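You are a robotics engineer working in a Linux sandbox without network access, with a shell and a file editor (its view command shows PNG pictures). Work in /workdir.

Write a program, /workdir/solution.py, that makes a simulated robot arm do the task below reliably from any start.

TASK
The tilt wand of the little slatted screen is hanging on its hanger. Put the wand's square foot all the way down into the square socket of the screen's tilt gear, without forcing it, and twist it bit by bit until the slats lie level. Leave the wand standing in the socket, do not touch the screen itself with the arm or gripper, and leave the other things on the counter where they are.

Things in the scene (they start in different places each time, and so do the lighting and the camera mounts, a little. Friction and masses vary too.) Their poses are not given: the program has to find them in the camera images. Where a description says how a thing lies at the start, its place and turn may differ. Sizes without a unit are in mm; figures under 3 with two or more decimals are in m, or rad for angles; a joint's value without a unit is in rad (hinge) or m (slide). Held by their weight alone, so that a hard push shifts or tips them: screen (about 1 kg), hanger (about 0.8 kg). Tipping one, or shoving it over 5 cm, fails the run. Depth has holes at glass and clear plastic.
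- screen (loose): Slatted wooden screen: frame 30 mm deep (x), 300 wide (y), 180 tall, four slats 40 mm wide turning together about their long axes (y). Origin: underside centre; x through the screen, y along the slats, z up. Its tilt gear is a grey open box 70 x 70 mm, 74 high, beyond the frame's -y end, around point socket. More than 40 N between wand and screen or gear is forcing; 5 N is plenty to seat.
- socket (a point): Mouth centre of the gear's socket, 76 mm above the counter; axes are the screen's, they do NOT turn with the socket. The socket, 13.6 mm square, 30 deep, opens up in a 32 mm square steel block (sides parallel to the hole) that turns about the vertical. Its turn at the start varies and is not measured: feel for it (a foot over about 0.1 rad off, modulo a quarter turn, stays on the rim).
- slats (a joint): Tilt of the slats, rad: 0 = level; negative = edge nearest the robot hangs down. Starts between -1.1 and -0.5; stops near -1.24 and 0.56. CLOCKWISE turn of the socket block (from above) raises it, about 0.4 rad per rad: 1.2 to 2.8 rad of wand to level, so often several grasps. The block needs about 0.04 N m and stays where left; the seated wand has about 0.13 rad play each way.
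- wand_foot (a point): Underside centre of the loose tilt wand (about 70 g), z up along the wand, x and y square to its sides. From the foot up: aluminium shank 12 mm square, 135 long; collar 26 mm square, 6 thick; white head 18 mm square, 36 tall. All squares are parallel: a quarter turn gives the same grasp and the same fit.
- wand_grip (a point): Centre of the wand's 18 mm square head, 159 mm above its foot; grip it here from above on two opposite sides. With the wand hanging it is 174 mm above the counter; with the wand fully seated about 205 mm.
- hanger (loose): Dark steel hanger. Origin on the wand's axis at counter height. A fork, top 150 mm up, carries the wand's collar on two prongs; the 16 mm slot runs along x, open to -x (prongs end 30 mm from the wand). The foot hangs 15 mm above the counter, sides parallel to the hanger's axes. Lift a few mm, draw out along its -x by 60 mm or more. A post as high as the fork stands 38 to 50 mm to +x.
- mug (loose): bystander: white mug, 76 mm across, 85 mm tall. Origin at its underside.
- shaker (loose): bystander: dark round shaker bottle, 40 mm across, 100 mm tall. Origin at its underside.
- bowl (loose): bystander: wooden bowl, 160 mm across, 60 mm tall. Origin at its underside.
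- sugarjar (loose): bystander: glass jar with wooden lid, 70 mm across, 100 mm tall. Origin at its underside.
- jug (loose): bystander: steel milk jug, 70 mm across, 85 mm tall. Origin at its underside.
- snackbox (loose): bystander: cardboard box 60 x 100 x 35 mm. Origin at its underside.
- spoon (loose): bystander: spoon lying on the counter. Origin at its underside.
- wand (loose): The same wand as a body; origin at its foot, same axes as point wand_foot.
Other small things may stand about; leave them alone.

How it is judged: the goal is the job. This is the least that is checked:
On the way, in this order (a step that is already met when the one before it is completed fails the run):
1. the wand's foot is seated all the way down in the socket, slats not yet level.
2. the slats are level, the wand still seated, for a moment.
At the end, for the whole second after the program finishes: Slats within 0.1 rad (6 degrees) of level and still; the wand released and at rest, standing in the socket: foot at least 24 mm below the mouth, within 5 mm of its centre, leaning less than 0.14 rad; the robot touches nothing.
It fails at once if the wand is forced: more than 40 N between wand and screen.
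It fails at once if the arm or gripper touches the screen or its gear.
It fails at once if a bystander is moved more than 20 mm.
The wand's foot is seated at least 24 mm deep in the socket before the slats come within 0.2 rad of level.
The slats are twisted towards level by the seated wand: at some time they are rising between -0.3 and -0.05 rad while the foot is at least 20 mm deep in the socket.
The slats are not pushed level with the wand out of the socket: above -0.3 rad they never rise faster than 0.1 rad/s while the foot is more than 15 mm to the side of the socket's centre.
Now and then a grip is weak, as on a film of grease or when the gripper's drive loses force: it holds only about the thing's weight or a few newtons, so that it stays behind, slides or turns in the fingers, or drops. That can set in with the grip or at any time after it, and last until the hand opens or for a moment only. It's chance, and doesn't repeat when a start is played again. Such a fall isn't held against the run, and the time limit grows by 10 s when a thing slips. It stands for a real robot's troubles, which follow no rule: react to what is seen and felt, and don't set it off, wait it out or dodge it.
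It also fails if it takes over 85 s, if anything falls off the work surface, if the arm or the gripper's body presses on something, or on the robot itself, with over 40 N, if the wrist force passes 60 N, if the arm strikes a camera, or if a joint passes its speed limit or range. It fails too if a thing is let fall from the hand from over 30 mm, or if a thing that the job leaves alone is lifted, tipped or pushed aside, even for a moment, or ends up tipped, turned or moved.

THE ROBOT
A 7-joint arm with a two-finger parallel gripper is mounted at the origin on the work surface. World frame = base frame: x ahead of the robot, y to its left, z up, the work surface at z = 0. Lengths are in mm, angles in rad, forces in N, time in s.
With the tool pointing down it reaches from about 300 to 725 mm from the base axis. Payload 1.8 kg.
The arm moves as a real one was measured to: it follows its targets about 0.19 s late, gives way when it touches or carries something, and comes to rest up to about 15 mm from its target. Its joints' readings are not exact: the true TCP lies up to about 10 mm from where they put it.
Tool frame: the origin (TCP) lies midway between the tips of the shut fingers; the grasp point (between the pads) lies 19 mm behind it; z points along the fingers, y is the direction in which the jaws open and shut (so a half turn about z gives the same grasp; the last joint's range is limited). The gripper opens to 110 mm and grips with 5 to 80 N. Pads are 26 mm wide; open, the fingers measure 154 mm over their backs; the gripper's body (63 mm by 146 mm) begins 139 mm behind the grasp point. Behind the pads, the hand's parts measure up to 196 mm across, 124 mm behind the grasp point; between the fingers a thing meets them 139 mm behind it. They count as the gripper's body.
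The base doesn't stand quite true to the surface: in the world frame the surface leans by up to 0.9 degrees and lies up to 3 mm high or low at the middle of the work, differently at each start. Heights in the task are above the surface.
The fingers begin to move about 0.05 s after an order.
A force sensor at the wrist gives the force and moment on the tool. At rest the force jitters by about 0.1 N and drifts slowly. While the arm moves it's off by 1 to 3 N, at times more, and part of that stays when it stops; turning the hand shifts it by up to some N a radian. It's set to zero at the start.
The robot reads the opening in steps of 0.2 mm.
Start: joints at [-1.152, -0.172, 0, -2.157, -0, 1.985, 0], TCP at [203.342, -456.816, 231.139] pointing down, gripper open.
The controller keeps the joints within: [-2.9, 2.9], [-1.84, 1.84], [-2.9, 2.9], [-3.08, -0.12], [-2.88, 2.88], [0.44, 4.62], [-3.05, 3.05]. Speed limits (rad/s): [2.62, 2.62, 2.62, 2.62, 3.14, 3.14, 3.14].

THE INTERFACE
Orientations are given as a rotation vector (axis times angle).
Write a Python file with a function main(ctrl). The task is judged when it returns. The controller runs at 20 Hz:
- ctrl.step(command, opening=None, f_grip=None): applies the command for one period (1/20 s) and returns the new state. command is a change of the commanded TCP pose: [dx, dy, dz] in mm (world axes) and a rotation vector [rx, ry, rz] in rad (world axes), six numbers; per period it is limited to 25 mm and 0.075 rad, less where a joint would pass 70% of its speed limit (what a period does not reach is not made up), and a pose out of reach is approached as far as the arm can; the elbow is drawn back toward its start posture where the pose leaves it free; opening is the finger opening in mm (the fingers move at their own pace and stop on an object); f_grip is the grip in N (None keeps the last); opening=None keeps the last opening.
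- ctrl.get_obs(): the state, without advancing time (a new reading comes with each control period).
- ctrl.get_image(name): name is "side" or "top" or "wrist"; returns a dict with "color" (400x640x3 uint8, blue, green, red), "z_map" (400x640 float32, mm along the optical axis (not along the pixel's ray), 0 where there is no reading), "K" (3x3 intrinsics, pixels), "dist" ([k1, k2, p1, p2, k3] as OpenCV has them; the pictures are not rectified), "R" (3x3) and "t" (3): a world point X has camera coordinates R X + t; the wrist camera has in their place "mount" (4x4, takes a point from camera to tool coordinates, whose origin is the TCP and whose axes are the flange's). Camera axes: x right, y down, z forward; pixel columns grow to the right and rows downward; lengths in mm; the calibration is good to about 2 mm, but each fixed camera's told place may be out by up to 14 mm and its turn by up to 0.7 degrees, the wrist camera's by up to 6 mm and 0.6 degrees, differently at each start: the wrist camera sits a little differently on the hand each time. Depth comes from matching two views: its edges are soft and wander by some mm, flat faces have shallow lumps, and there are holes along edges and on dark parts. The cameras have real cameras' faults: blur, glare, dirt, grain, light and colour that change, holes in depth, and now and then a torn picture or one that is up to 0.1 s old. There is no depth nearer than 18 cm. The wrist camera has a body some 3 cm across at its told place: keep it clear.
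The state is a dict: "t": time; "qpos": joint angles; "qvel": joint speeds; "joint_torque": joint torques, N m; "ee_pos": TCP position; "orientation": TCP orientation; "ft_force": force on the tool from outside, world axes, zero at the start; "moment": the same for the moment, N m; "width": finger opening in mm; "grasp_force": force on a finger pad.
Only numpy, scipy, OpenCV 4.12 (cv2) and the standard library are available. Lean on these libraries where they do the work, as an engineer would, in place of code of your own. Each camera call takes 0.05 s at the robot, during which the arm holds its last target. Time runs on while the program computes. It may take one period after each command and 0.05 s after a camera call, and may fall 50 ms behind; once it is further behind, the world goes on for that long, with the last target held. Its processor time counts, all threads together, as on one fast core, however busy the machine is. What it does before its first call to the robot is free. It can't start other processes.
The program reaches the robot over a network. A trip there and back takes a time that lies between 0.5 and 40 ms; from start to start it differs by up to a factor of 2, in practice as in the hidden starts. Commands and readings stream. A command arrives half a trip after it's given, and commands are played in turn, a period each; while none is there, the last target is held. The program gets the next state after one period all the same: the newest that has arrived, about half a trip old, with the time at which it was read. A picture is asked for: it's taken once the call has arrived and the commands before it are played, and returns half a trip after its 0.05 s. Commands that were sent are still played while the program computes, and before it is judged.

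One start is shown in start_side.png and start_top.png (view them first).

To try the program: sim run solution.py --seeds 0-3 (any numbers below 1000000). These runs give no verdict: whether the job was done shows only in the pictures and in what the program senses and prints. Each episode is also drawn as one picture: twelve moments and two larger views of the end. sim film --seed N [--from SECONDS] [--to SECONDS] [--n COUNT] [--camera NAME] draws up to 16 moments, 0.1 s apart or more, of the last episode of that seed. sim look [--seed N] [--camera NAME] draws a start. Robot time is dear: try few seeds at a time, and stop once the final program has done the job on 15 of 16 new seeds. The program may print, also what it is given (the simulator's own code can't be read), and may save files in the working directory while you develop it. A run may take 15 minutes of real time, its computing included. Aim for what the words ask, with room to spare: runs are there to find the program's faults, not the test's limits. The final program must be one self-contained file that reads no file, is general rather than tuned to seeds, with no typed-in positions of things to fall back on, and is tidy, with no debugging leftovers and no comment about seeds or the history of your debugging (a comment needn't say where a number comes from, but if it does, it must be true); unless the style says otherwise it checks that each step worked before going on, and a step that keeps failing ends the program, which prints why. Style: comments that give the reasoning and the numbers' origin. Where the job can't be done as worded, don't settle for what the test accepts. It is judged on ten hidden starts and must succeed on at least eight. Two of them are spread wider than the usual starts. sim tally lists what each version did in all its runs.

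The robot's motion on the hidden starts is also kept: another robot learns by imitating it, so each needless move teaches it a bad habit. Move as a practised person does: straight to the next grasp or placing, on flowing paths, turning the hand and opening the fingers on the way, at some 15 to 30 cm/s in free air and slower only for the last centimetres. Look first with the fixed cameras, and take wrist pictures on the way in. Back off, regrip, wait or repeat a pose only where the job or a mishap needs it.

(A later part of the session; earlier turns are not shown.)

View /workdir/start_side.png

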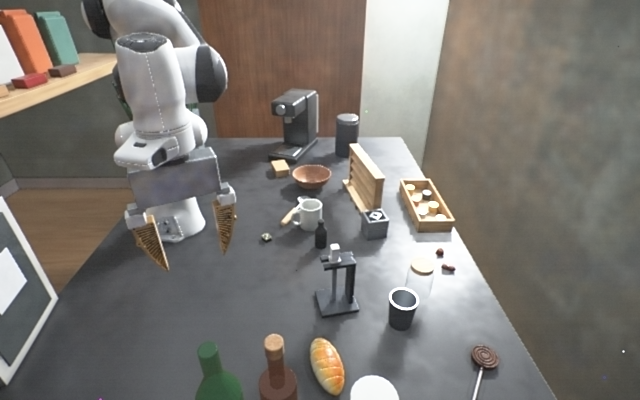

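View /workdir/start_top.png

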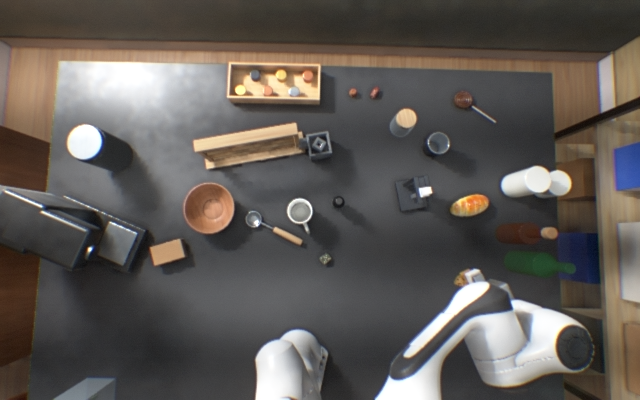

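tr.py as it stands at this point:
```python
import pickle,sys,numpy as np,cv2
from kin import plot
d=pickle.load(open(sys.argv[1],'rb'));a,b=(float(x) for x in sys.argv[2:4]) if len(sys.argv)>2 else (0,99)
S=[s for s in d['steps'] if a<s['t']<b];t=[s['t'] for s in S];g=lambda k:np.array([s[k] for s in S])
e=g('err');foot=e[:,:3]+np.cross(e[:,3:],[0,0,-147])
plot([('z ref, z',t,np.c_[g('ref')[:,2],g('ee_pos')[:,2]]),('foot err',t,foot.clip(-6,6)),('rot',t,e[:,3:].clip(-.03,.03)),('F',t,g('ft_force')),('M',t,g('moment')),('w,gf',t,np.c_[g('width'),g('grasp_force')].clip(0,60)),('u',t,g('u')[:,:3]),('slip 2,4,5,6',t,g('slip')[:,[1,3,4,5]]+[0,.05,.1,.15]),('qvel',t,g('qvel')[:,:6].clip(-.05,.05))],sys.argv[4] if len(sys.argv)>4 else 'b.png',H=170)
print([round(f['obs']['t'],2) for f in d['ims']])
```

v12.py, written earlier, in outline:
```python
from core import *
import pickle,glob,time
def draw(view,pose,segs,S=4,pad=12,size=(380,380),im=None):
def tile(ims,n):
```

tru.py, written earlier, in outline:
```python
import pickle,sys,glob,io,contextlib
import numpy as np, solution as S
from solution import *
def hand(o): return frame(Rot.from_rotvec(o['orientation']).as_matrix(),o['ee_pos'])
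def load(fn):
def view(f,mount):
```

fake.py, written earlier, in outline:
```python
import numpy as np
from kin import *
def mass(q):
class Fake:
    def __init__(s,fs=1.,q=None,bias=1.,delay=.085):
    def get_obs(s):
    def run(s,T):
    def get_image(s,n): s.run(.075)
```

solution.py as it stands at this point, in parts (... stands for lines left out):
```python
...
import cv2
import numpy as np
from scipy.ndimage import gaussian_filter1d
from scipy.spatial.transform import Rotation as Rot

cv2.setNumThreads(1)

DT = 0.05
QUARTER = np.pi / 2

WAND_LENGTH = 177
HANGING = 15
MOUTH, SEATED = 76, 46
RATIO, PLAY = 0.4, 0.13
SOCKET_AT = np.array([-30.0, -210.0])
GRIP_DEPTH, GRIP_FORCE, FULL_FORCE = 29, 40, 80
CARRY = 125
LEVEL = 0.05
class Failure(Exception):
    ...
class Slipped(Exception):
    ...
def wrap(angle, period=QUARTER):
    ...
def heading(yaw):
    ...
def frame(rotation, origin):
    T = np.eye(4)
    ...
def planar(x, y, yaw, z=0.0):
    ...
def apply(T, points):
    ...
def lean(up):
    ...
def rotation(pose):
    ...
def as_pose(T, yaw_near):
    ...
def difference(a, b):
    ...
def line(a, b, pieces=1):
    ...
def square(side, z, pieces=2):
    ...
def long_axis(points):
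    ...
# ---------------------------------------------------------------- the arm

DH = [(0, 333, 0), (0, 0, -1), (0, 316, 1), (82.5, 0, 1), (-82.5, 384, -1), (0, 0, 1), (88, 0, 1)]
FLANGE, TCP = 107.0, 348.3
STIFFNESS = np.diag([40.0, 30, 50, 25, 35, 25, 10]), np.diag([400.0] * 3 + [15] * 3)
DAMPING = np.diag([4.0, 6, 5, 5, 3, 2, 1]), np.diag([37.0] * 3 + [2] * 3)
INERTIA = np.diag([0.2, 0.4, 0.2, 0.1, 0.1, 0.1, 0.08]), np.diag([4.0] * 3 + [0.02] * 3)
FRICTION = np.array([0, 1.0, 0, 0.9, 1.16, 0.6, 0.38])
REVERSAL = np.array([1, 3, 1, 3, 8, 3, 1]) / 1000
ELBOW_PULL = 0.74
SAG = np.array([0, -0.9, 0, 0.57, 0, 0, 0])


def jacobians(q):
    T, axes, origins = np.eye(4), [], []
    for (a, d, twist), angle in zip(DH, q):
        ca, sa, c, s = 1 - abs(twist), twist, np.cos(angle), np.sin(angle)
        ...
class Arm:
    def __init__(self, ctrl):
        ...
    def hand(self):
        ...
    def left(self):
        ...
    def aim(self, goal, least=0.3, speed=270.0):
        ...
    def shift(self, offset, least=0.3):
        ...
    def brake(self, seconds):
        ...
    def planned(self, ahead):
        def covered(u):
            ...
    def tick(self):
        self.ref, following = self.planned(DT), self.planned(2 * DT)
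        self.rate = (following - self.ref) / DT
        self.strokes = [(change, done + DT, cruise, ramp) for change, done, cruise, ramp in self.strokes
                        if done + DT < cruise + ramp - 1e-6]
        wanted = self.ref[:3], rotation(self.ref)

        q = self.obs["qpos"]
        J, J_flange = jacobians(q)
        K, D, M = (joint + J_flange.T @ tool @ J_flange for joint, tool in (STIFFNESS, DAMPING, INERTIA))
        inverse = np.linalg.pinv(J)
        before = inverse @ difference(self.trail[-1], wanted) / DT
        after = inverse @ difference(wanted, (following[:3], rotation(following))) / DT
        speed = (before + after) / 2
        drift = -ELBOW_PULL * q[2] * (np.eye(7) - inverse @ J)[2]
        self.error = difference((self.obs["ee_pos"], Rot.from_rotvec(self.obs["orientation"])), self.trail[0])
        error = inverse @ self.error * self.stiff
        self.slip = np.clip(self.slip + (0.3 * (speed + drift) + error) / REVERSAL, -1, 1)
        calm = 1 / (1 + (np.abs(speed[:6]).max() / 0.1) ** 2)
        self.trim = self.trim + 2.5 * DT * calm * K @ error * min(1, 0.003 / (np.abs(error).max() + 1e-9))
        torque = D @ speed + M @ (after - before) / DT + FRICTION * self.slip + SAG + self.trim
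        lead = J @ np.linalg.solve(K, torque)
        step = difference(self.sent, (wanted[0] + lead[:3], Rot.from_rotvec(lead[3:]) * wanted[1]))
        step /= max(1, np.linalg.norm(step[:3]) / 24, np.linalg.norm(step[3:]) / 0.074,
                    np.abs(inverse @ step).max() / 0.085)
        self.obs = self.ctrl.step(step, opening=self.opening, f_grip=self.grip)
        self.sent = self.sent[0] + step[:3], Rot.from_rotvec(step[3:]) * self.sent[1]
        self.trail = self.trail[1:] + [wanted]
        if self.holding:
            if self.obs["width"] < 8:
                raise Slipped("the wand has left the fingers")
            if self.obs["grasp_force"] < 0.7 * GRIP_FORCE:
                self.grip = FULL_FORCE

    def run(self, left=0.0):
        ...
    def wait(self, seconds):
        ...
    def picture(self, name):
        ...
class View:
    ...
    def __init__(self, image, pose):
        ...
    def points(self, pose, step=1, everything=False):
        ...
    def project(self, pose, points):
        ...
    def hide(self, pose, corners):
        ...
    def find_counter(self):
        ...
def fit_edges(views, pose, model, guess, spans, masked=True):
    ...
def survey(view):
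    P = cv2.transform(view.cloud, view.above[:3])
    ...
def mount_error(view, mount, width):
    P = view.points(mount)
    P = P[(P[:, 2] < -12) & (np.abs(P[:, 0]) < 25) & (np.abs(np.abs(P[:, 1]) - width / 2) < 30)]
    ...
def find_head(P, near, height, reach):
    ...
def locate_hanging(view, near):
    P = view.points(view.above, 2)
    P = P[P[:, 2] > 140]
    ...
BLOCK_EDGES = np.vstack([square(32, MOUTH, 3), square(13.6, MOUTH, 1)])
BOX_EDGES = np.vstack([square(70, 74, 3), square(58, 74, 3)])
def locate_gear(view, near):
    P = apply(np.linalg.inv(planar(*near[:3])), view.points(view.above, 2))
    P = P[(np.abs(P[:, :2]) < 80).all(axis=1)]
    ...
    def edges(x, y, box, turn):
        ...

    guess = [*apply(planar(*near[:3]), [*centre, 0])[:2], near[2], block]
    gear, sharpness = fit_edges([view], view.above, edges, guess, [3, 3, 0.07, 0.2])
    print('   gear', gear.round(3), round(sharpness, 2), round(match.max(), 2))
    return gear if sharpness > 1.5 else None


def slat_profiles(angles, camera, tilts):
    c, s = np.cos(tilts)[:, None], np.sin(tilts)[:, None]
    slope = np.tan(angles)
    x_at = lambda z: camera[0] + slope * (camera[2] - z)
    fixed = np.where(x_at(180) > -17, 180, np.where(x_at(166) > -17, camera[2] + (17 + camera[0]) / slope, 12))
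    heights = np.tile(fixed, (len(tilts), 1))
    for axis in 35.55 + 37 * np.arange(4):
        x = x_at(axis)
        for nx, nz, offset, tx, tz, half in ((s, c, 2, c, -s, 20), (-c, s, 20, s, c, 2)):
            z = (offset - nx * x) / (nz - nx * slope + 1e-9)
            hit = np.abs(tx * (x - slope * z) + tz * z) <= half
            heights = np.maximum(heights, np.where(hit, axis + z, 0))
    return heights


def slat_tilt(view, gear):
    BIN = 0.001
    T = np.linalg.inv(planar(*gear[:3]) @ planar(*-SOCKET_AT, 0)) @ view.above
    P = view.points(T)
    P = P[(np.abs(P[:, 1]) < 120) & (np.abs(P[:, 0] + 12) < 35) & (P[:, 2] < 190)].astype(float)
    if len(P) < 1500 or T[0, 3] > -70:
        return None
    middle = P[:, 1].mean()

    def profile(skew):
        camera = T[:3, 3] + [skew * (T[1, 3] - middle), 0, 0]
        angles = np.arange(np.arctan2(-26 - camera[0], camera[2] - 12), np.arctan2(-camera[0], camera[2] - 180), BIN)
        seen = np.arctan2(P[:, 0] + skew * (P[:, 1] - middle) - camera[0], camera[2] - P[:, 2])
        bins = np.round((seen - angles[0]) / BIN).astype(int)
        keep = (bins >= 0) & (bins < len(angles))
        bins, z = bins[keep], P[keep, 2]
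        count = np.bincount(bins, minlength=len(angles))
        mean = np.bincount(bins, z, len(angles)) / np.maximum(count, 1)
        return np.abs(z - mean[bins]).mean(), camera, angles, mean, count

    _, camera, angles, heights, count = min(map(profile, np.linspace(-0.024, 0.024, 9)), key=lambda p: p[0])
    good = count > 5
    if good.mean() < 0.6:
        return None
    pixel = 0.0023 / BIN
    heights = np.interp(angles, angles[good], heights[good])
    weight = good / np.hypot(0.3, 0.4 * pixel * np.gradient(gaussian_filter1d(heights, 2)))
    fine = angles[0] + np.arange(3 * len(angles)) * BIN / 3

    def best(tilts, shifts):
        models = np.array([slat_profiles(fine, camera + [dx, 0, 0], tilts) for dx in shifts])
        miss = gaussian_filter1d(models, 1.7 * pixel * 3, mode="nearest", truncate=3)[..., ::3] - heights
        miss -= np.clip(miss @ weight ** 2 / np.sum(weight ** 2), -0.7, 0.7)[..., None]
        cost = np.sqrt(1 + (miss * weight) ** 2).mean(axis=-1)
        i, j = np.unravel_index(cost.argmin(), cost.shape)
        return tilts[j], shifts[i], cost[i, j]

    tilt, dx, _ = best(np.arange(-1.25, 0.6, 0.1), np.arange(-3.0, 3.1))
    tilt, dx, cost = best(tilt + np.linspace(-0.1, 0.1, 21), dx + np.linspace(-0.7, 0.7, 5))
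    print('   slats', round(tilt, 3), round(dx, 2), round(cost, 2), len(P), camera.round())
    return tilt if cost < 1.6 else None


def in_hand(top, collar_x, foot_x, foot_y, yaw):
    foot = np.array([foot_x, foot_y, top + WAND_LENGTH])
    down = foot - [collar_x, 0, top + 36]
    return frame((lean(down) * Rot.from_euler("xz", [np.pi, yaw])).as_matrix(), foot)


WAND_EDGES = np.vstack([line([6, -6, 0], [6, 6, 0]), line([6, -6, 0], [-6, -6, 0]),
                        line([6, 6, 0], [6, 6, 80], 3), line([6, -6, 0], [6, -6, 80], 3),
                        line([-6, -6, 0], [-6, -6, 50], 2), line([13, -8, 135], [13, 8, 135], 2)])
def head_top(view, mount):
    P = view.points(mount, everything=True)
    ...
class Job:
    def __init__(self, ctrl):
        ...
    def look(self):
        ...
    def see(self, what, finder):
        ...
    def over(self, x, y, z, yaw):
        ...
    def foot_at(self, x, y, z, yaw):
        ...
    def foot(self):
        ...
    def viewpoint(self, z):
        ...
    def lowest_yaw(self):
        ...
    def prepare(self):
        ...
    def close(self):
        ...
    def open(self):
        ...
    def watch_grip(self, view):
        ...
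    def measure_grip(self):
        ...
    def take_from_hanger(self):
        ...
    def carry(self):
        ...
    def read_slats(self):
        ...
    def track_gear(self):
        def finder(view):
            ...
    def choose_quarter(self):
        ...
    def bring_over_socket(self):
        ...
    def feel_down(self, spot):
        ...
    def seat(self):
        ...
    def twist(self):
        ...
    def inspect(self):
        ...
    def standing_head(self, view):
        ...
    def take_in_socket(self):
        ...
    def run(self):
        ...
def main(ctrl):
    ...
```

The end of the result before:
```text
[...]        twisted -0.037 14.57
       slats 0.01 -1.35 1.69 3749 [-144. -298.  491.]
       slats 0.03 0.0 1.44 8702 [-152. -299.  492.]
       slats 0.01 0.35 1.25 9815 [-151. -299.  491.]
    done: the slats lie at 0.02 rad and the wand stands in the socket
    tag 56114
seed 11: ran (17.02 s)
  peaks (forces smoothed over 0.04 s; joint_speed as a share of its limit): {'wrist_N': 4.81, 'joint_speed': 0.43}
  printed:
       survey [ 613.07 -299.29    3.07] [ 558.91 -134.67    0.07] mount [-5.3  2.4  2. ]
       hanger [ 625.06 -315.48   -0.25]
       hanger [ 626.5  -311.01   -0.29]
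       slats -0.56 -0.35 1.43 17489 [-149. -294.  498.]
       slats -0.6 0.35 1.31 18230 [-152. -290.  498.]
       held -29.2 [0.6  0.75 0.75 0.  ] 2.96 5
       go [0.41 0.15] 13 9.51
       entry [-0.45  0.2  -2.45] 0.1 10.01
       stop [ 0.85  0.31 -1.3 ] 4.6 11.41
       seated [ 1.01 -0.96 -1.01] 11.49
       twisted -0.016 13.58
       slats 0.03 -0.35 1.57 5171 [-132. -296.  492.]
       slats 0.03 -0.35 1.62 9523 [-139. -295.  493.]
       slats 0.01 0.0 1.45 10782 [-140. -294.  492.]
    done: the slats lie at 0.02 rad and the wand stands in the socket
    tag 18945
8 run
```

```bash
cd /workdir; python3 tr.py data/d2_36011.pkl 8 27 b.png; cat > v20.py <<'E'
import pickle,sys,cv2,numpy as np
from v12 import tile
d=pickle.load(open(sys.argv[1],'rb'));a,b=map(float,sys.argv[2:4]);ims=[]
for f in d['ims']:
    if a<f['obs']['t']<b:
        c=cv2.resize(f['color'][140:300,220:380],None,fx=2,fy=2,interpolation=cv2.INTER_CUBIC).astype(float);c=np.clip(c*240/np.percentile(c,98),0,255).astype(np.uint8)
        cv2.putText(c,'%.1f'%f['obs']['t'],(5,20),0,.6,(0,0,255),2);ims.append(c)
cv2.imwrite('a.png',tile(ims,6))
E
python3 v20.py data/d2_36011.pkl 8.5 27
```

View /workdir/a.png

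View /workdir/b.png

```text
[0.07, 0.23, 2.17, 2.87, 4.41, 5.31, 6.06, 6.7, 6.89, 8.58, 9.33, 12.38, 14.82, 15.37, 17.16, 17.36, 18.51, 19.7, 20.79, 22.23, 22.43, 23.48, 24.68, 25.22, 25.76, 27.41, 27.61, 27.8]
```

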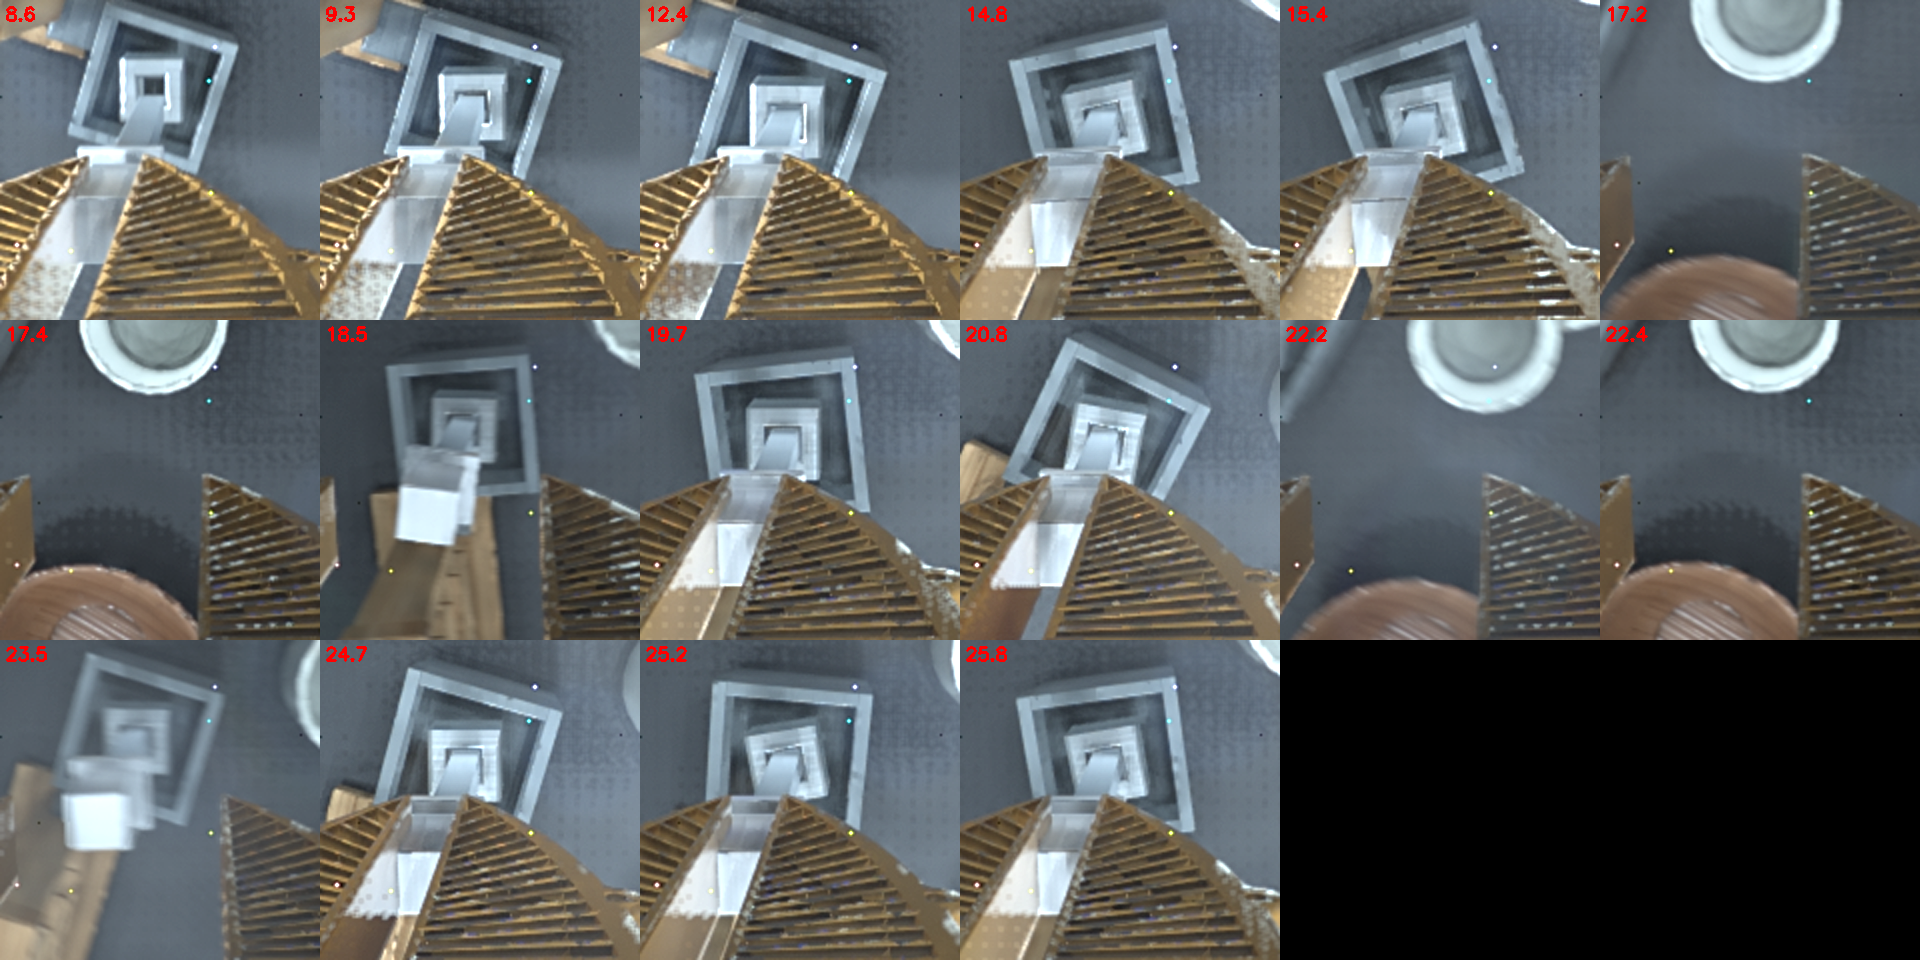

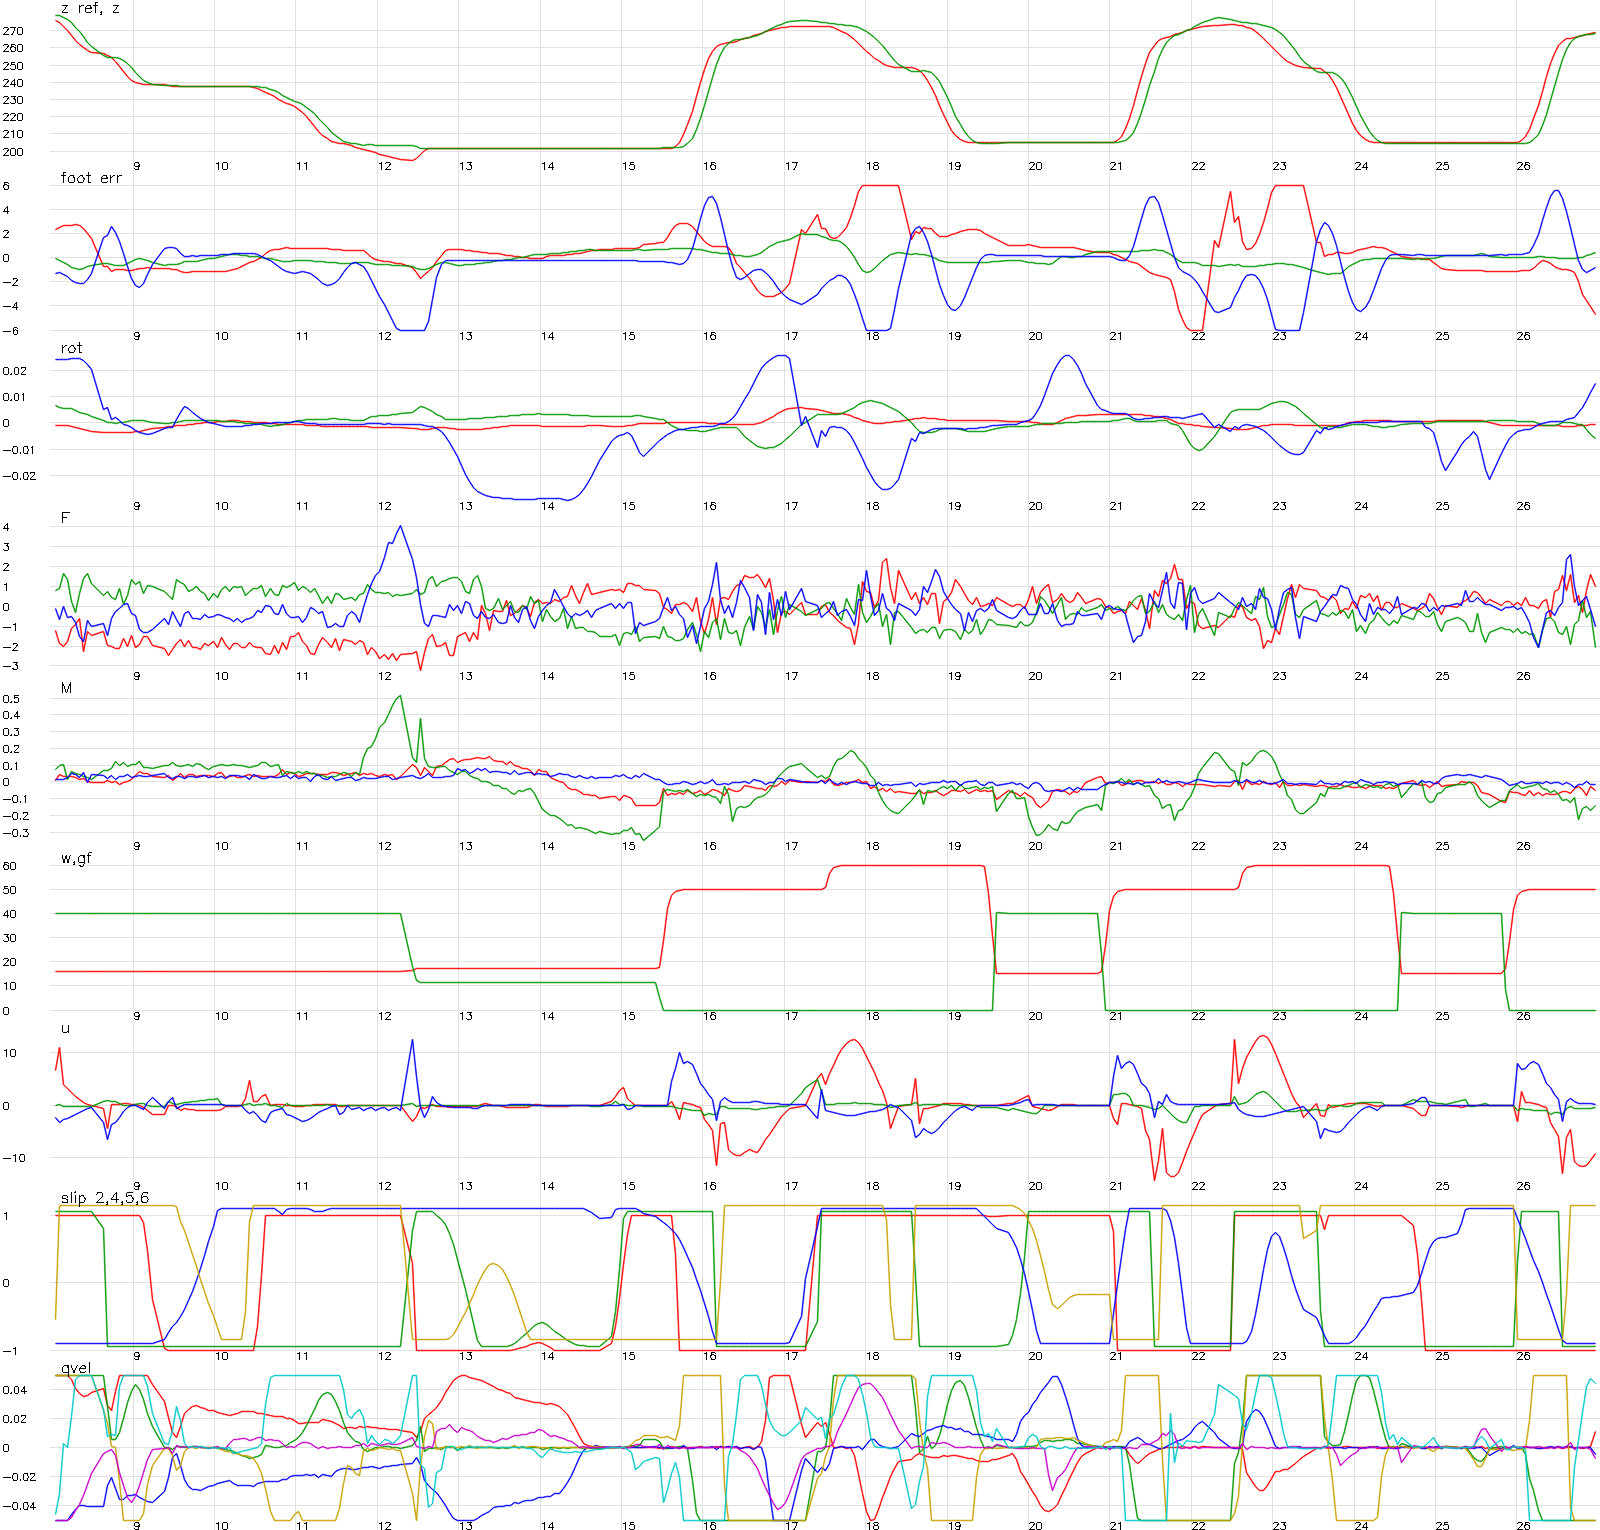

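```bash
cd /workdir; cat > v21.py <<'E'
from tru import *
R=[]
for fn in sorted(glob.glob('data/d2_*')):
    d=pickle.load(open(fn,'rb'));S=d['steps'];o=d['ims'][0]['obs'];p=o['ee_pos']*0+[203.342,-456.816,231.139];r=Rot.from_euler('xz',[np.pi,-1.152]);C=[]
    for s in S: p=p+s['u'][:3];r=Rot.from_rotvec(s['u'][3:])*r;C.append((p,r))
    for i in range(5,len(S)-1):
        s=S[i]
        if s['t']>10.5 or s['t']-S[i-3]['t']>.16: continue
        acc=np.abs(S[i+1]['qvel']-S[i-1]['qvel'])[:6].max()/.1
        J,Jf=jacobians(s['qpos']);K,D=(a+Jf.T@b@Jf for a,b in(STIFFNESS,DAMPING));x=(s['ee_pos'],Rot.from_rotvec(s['orientation']))
        tau=K@np.linalg.pinv(J)@(.8*difference(x,C[i-2])+.2*difference(x,C[i-3]))-D@s['qvel']
        R.append(np.r_[tau,s['qvel'],acc,s['width']<25,np.hypot(*s['ee_pos'][:2])])
R=np.array(R)
for j in(1,3,5):
  for h in(0,1):
    for sg in(1,-1):
        k=(R[:,7+j]*sg>.004)&(R[:,7+j]*sg<.15)&(R[:,14]<.35)&(R[:,15]==h)
        if k.sum()>3: print('q',j+1,'held',h,sg,k.sum(),np.percentile(R[k,j],[20,50,80]),np.percentile(R[k,16],[20,50,80]))
E
python3 v21.py
cat > v22.py <<'E'
from tru import *
import solution
src=open('solution.py').read();a=src.index('def slat_profiles');b=src.index('def in_hand')
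code=src[a:b].replace('35.55 + 37','G["z"] + 37').replace('(s, c, 2, c, -s, 20), (-c, s, 20, s, c, 2)','(s, c, G["t"], c, -s, G["w"]), (-c, s, G["w"], s, c, G["t"])').replace('x = x_at(axis)','x = x_at(axis)-G["x"]').replace('1.7 * pixel','G["s"] * pixel').replace("    print(","    0 and print(").replace("return tilt if cost < 1.6 else None","return tilt,cost,dx").replace('-0.1, 0.1, 21','-0.1, 0.1, 41').replace('-0.7, 0.7)[','-G["o"], G["o"])[').replace('0.4 * pixel','G["a"] * pixel')
exec(code)
D=[]
for fn in sorted(glob.glob('data/d[12]_*')):
    d,mount,h,g=load(fn);pre=[];post=[]
    for f in d['ims'][2:]:
        o=f['obs'];r=apply(np.linalg.inv(planar(*g)),o['ee_pos'])
        if f['name']=='wrist' and r[0]<-95 and abs(r[1]+20)<50 and r[2]>250 and o['t']>4.5:
            v=view(f,mount)
            with contextlib.redirect_stdout(io.StringIO()): gear=locate_gear(v,g)
            if gear is not None and o['t']<20 and o['width']<100:(pre if o['width']<25 else post).append((v,gear))
    if pre and post: D.append((fn,pre[-2:],post[-2:]))
def ev(G_):
    global G;G=G_;out=[];cs=[]
    for fn,pre,post in D:
        a=np.array([slat_tilt(*x) for x in pre]);b=np.array([slat_tilt(*x) for x in post])
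        turn=pre[-1][1][3]-post[-1][1][3];want=(b[:,0].mean()-a[:,0].mean())/.4;turn=want+wrap(turn-want)
        out.append([a[:,0].mean(),b[:,0].mean(),(want-turn)*.4,np.diff(a[:,0])[0]]);cs.append([a[:,1].mean(),b[:,1].mean()])
    return np.array(out),np.mean(cs,0)
B=dict(z=35.55,t=2,w=20,x=0,s=1.7,o=.7,a=.4)
if __name__=='__main__':
    from multiprocessing import Pool
    Vs=[{},dict(t=1.5,z=36.05),dict(t=2.5,z=35.05),dict(x=.5),dict(x=-.5),dict(w=19.5),dict(s=1.4),dict(s=2),dict(o=0),dict(o=2),dict(a=1),dict(a=.2)]
    for v,(o,c) in zip(Vs,Pool(4).map(ev,[{**B,**v} for v in Vs])):
        print(v,c,'res',o[:,2].mean().round(3),o[:,2].std().round(3),'pair',o[:,3].std().round(3),'post',o[:,1].mean().round(3))
        if not v: print(o.T)
E
OMP_NUM_THREADS=1 python3 v22.py
```

```text
q 2 held 0 1 29 [-0.036  0.307  0.604] [575.854 640.34  659.755]
q 2 held 0 -1 35 [-2.454 -2.283 -2.07 ] [632.075 639.596 646.89 ]
q 2 held 1 1 44 [-0.475 -0.159  0.057] [526.41  569.99  598.032]
q 2 held 1 -1 57 [-3.211 -2.815 -2.594] [594.673 663.616 681.616]
q 4 held 0 1 5 [1.492 1.641 1.817] [628.555 641.34  684.779]
q 4 held 0 -1 42 [-0.691 -0.485 -0.361] [631.798 640.419 647.176]
q 4 held 1 1 22 [1.714 1.959 2.305] [556.105 637.851 663.576]
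q 4 held 1 -1 107 [-0.378 -0.218 -0.08 ] [527.222 594.384 680.345]
q 6 held 0 1 39 [0.768 0.789 0.825] [605.361 642.166 684.322]
q 6 held 0 -1 31 [-0.583 -0.541 -0.486] [632.167 638.696 645.748]
q 6 held 1 1 97 [0.663 0.693 0.75 ] [526.394 591.041 605.992]
q 6 held 1 -1 61 [-0.674 -0.631 -0.445] [537.622 576.427 636.343]
{} [1.28  1.362] res 0.019 0.021 pair 0.029 post 0.022
[[-0.88  -0.565 -0.862 -1.132 -0.572 -0.845 -0.77  -0.795 -0.58  -0.937]
 [ 0.053 -0.002  0.003  0.048  0.03   0.005  0.07   0.025 -0.025  0.018]
 [ 0.021 -0.004  0.022  0.033  0.016 -0.001  0.052  0.049 -0.018  0.023]
 [ 0.03   0.05   0.025  0.045 -0.025 -0.01   0.     0.06  -0.01  -0.015]]
{'t': 1.5, 'z': 36.05} [1.269 1.359] res -0.001 0.015 pair 0.025 post 0.021
{'t': 2.5, 'z': 35.05} [1.315 1.405] res 0.039 0.024 pair 0.029 post 0.02
{'x': 0.5} [1.27  1.377] res -0.012 0.014 pair 0.027 post 0.019
{'x': -0.5} [1.319 1.448] res 0.058 0.018 pair 0.03 post 0.025
{'w': 19.5} [1.273 1.378] res 0.006 0.02 pair 0.022 post 0.022
{'s': 1.4} [1.335 1.436] res 0.018 0.021 pair 0.03 post 0.021
{'s': 2} [1.319 1.452] res 0.024 0.02 pair 0.028 post 0.024
{'o': 0} [1.411 1.514] res 0.02 0.017 pair 0.028 post 0.019
{'o': 2} [1.281 1.361] res 0.018 0.022 pair 0.033 post 0.022
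{'a': 1} [1.142 1.188] res 0.011 0.017 pair 0.033 post 0.021
{'a': 0.2} [1.479 1.619] res 0.031 0.018 pair 0.029 post 0.024
```

```bash
cd /workdir; python3 - <<'E'
s=open('solution.py').read()
s=s.replace("35.55 + 37","36 + 37").replace("(s, c, 2, c, -s, 20), (-c, s, 20, s, c, 2)","(s, c, 1.5, c, -s, 20), (-c, s, 20, s, c, 1.5)")
s=s.replace("[0, 1.0, 0, 0.9, 1.16, 0.6, 0.38]","[0, 1.2, 0, 1.0, 1.16, 0.62, 0.38]").replace("[0, -0.9, 0, 0.57, 0, 0, 0]","[0, -1.0, 0, 0.58, 0, 0.05, 0]")
s=s.replace("+ SAG + self.trim\n","+ SAG + self.trim\n        torque += J_flange[2] * WAND_WEIGHT * (self.holding and self.stiff)\n").replace("WAND_LENGTH = 177","WAND_LENGTH, WAND_WEIGHT = 177, 0.7")
open('solution.py','w').write(s)
E
cat > t7.py <<'E'
from fake import Fake,plot
import solution
from solution import *
np.set_printoptions(suppress=True,precision=2,linewidth=150)
F0=FRICTION.copy()
class A(Arm):
    def tick(self):
        self.obs['grasp_force']=40;Arm.tick(self);e=self.error;self.log.append(np.r_[self.obs['t'],e[:3]+np.cross(e[3:],[0,0,-147]),self.obs['ee_pos'][2]])
def trial(P,seed,pl=False):
    solution.FRICTION=F0*[1,P['c'],1,P['c'],1,1,1]
    rg=np.random.default_rng(seed);np.random.seed(seed);F=Fake(delay=rg.uniform(.1,.12));F.b=np.array([0,1,0,-.58,0,-.05,0])*rg.uniform(.85,1.15);F.f=np.array([.6,1.3,.65,1.07,1.22,.66,.39])*rg.uniform(.94,1.08,7)
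    a=A(F);a.log=[];V=lambda p,y:np.r_[p,y,0,0]
    h=np.array([rg.uniform(420,590),rg.uniform(-400,-250),162]);y=rg.uniform(-1.6,-.3);g=np.array([rg.uniform(500,650),rg.uniform(-190,50),224]);y2=rg.uniform(-1.2,1.2)
    a.aim(V(h+[0,0,80],y));a.run(.25);a.picture('');a.aim(V(h+[0,0,40],y),.75);a.run(.15);a.picture('');a.aim(V(h,y),.75);a.run();a.wait(.2);gr=np.hypot(*a.log[-1][1:3]);a.wait(.1)
    F.b+=jacobians(F.q)[1][2]*-.7;a.holding=True
    a.shift([-75,0,0],.9);a.shift([0,0,110],1.1);a.run(.5);a.picture('');a.aim(V(g+[-130,-20,49],-1),1);a.run(.3);a.picture('');a.wait(.1);a.picture('');a.wait(.1)
    a.aim(V(g+[0,0,49],y2),1.1);a.run(.8);a.aim(V(g+[0,0,P['z1']],y2),.8);a.run(P['l1']);a.picture('');g=g+np.r_[rg.normal(size=2)*2,0];t0=a.obs['t']
    a.aim(V(g+[0,0,P['z2']],y2),P['T2']);a.run(P['l2']);a.wait(P['w2']);a.picture('');g=g+np.r_[rg.normal(size=2)*.4,0]
    a.aim(V(g+[0,0,P['z2']],y2),.3);a.wait(P['w3']);a.aim(V(g+[0,0,-8],y2),P['T3'])
    for i in range(40):
        a.tick()
        if a.obs['ee_pos'][2]<g[2]:break
    a.tick();L=np.array(a.log)
    if pl: plot([('foot',L[:,0],np.clip(L[:,1:4],-4,4)),('z',L[:,0],L[:,4])],'a.png',H=300)
    return gr,*np.sqrt((L[-2:,1:3]**2).mean(0)),a.obs['t']-t0,(L[-2,4]-L[-1,4])/DT
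def ev(P):
    r=np.array([trial(P,i) for i in range(20)]);return np.r_[np.sqrt((r**2).mean(0)),r[:,1:3].max()]
B=dict(c=1,z1=22,l1=.15,z2=4,T2=.55,l2=0,w2=.1,w3=.2,T3=.75)
if __name__=='__main__':
    from multiprocessing import Pool
    N=dict(z2=9,T2=.6,l2=.1,w2=0,w3=0,T3=1.0)
    Vs=[{},dict(c=1.06),dict(w3=0),N,{**N,'c':1.06},{**N,'T3':1.3},{**N,'z2':6},{**N,'z2':12,'T3':1.3},{**N,'l2':0},{**N,'T2':.8,'z2':7},{**N,'T2':.8,'z2':7,'l2':.2},{**N,'c':.93}]
    for v,r in zip(Vs,Pool(4).map(ev,[{**B,**v} for v in Vs])):print(r,v)
E
OMP_NUM_THREADS=1 python3 t7.py
```

```text
[ 0.48  0.24  0.26  1.43 30.59  0.64] {}
[ 0.49  0.29  0.2   1.43 31.41  0.55] {'c': 1.06}
[ 0.48  0.17  0.25  1.23 29.86  0.67] {'w3': 0}
[ 0.48  0.22  0.26  1.28 34.21  0.72] {'z2': 9, 'T2': 0.6, 'l2': 0.1, 'w2': 0, 'w3': 0, 'T3': 1.0}
[ 0.49  0.25  0.25  1.28 34.45  0.77] {'z2': 9, 'T2': 0.6, 'l2': 0.1, 'w2': 0, 'w3': 0, 'T3': 1.0, 'c': 1.06}
[ 0.48  0.22  0.23  1.43 25.56  0.66] {'z2': 9, 'T2': 0.6, 'l2': 0.1, 'w2': 0, 'w3': 0, 'T3': 1.3}
[ 0.48  0.16  0.24  1.23 28.71  0.61] {'z2': 6, 'T2': 0.6, 'l2': 0.1, 'w2': 0, 'w3': 0, 'T3': 1.0}
[ 0.48  0.28  0.22  1.48 29.03  0.71] {'z2': 12, 'T2': 0.6, 'l2': 0.1, 'w2': 0, 'w3': 0, 'T3': 1.3}
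[ 0.48  0.2   0.24  1.38 33.75  0.68] {'z2': 9, 'T2': 0.6, 'l2': 0, 'w2': 0, 'w3': 0, 'T3': 1.0}
[ 0.48  0.2   0.2   1.45 30.23  0.53] {'z2': 7, 'T2': 0.8, 'l2': 0.1, 'w2': 0, 'w3': 0, 'T3': 1.0}
[ 0.48  0.15  0.24  1.37 30.43  0.66] {'z2': 7, 'T2': 0.8, 'l2': 0.2, 'w2': 0, 'w3': 0, 'T3': 1.0}
[ 0.48  0.17  0.2   1.28 33.85  0.67] {'z2': 9, 'T2': 0.6, 'l2': 0.1, 'w2': 0, 'w3': 0, 'T3': 1.0, 'c': 0.93}
```

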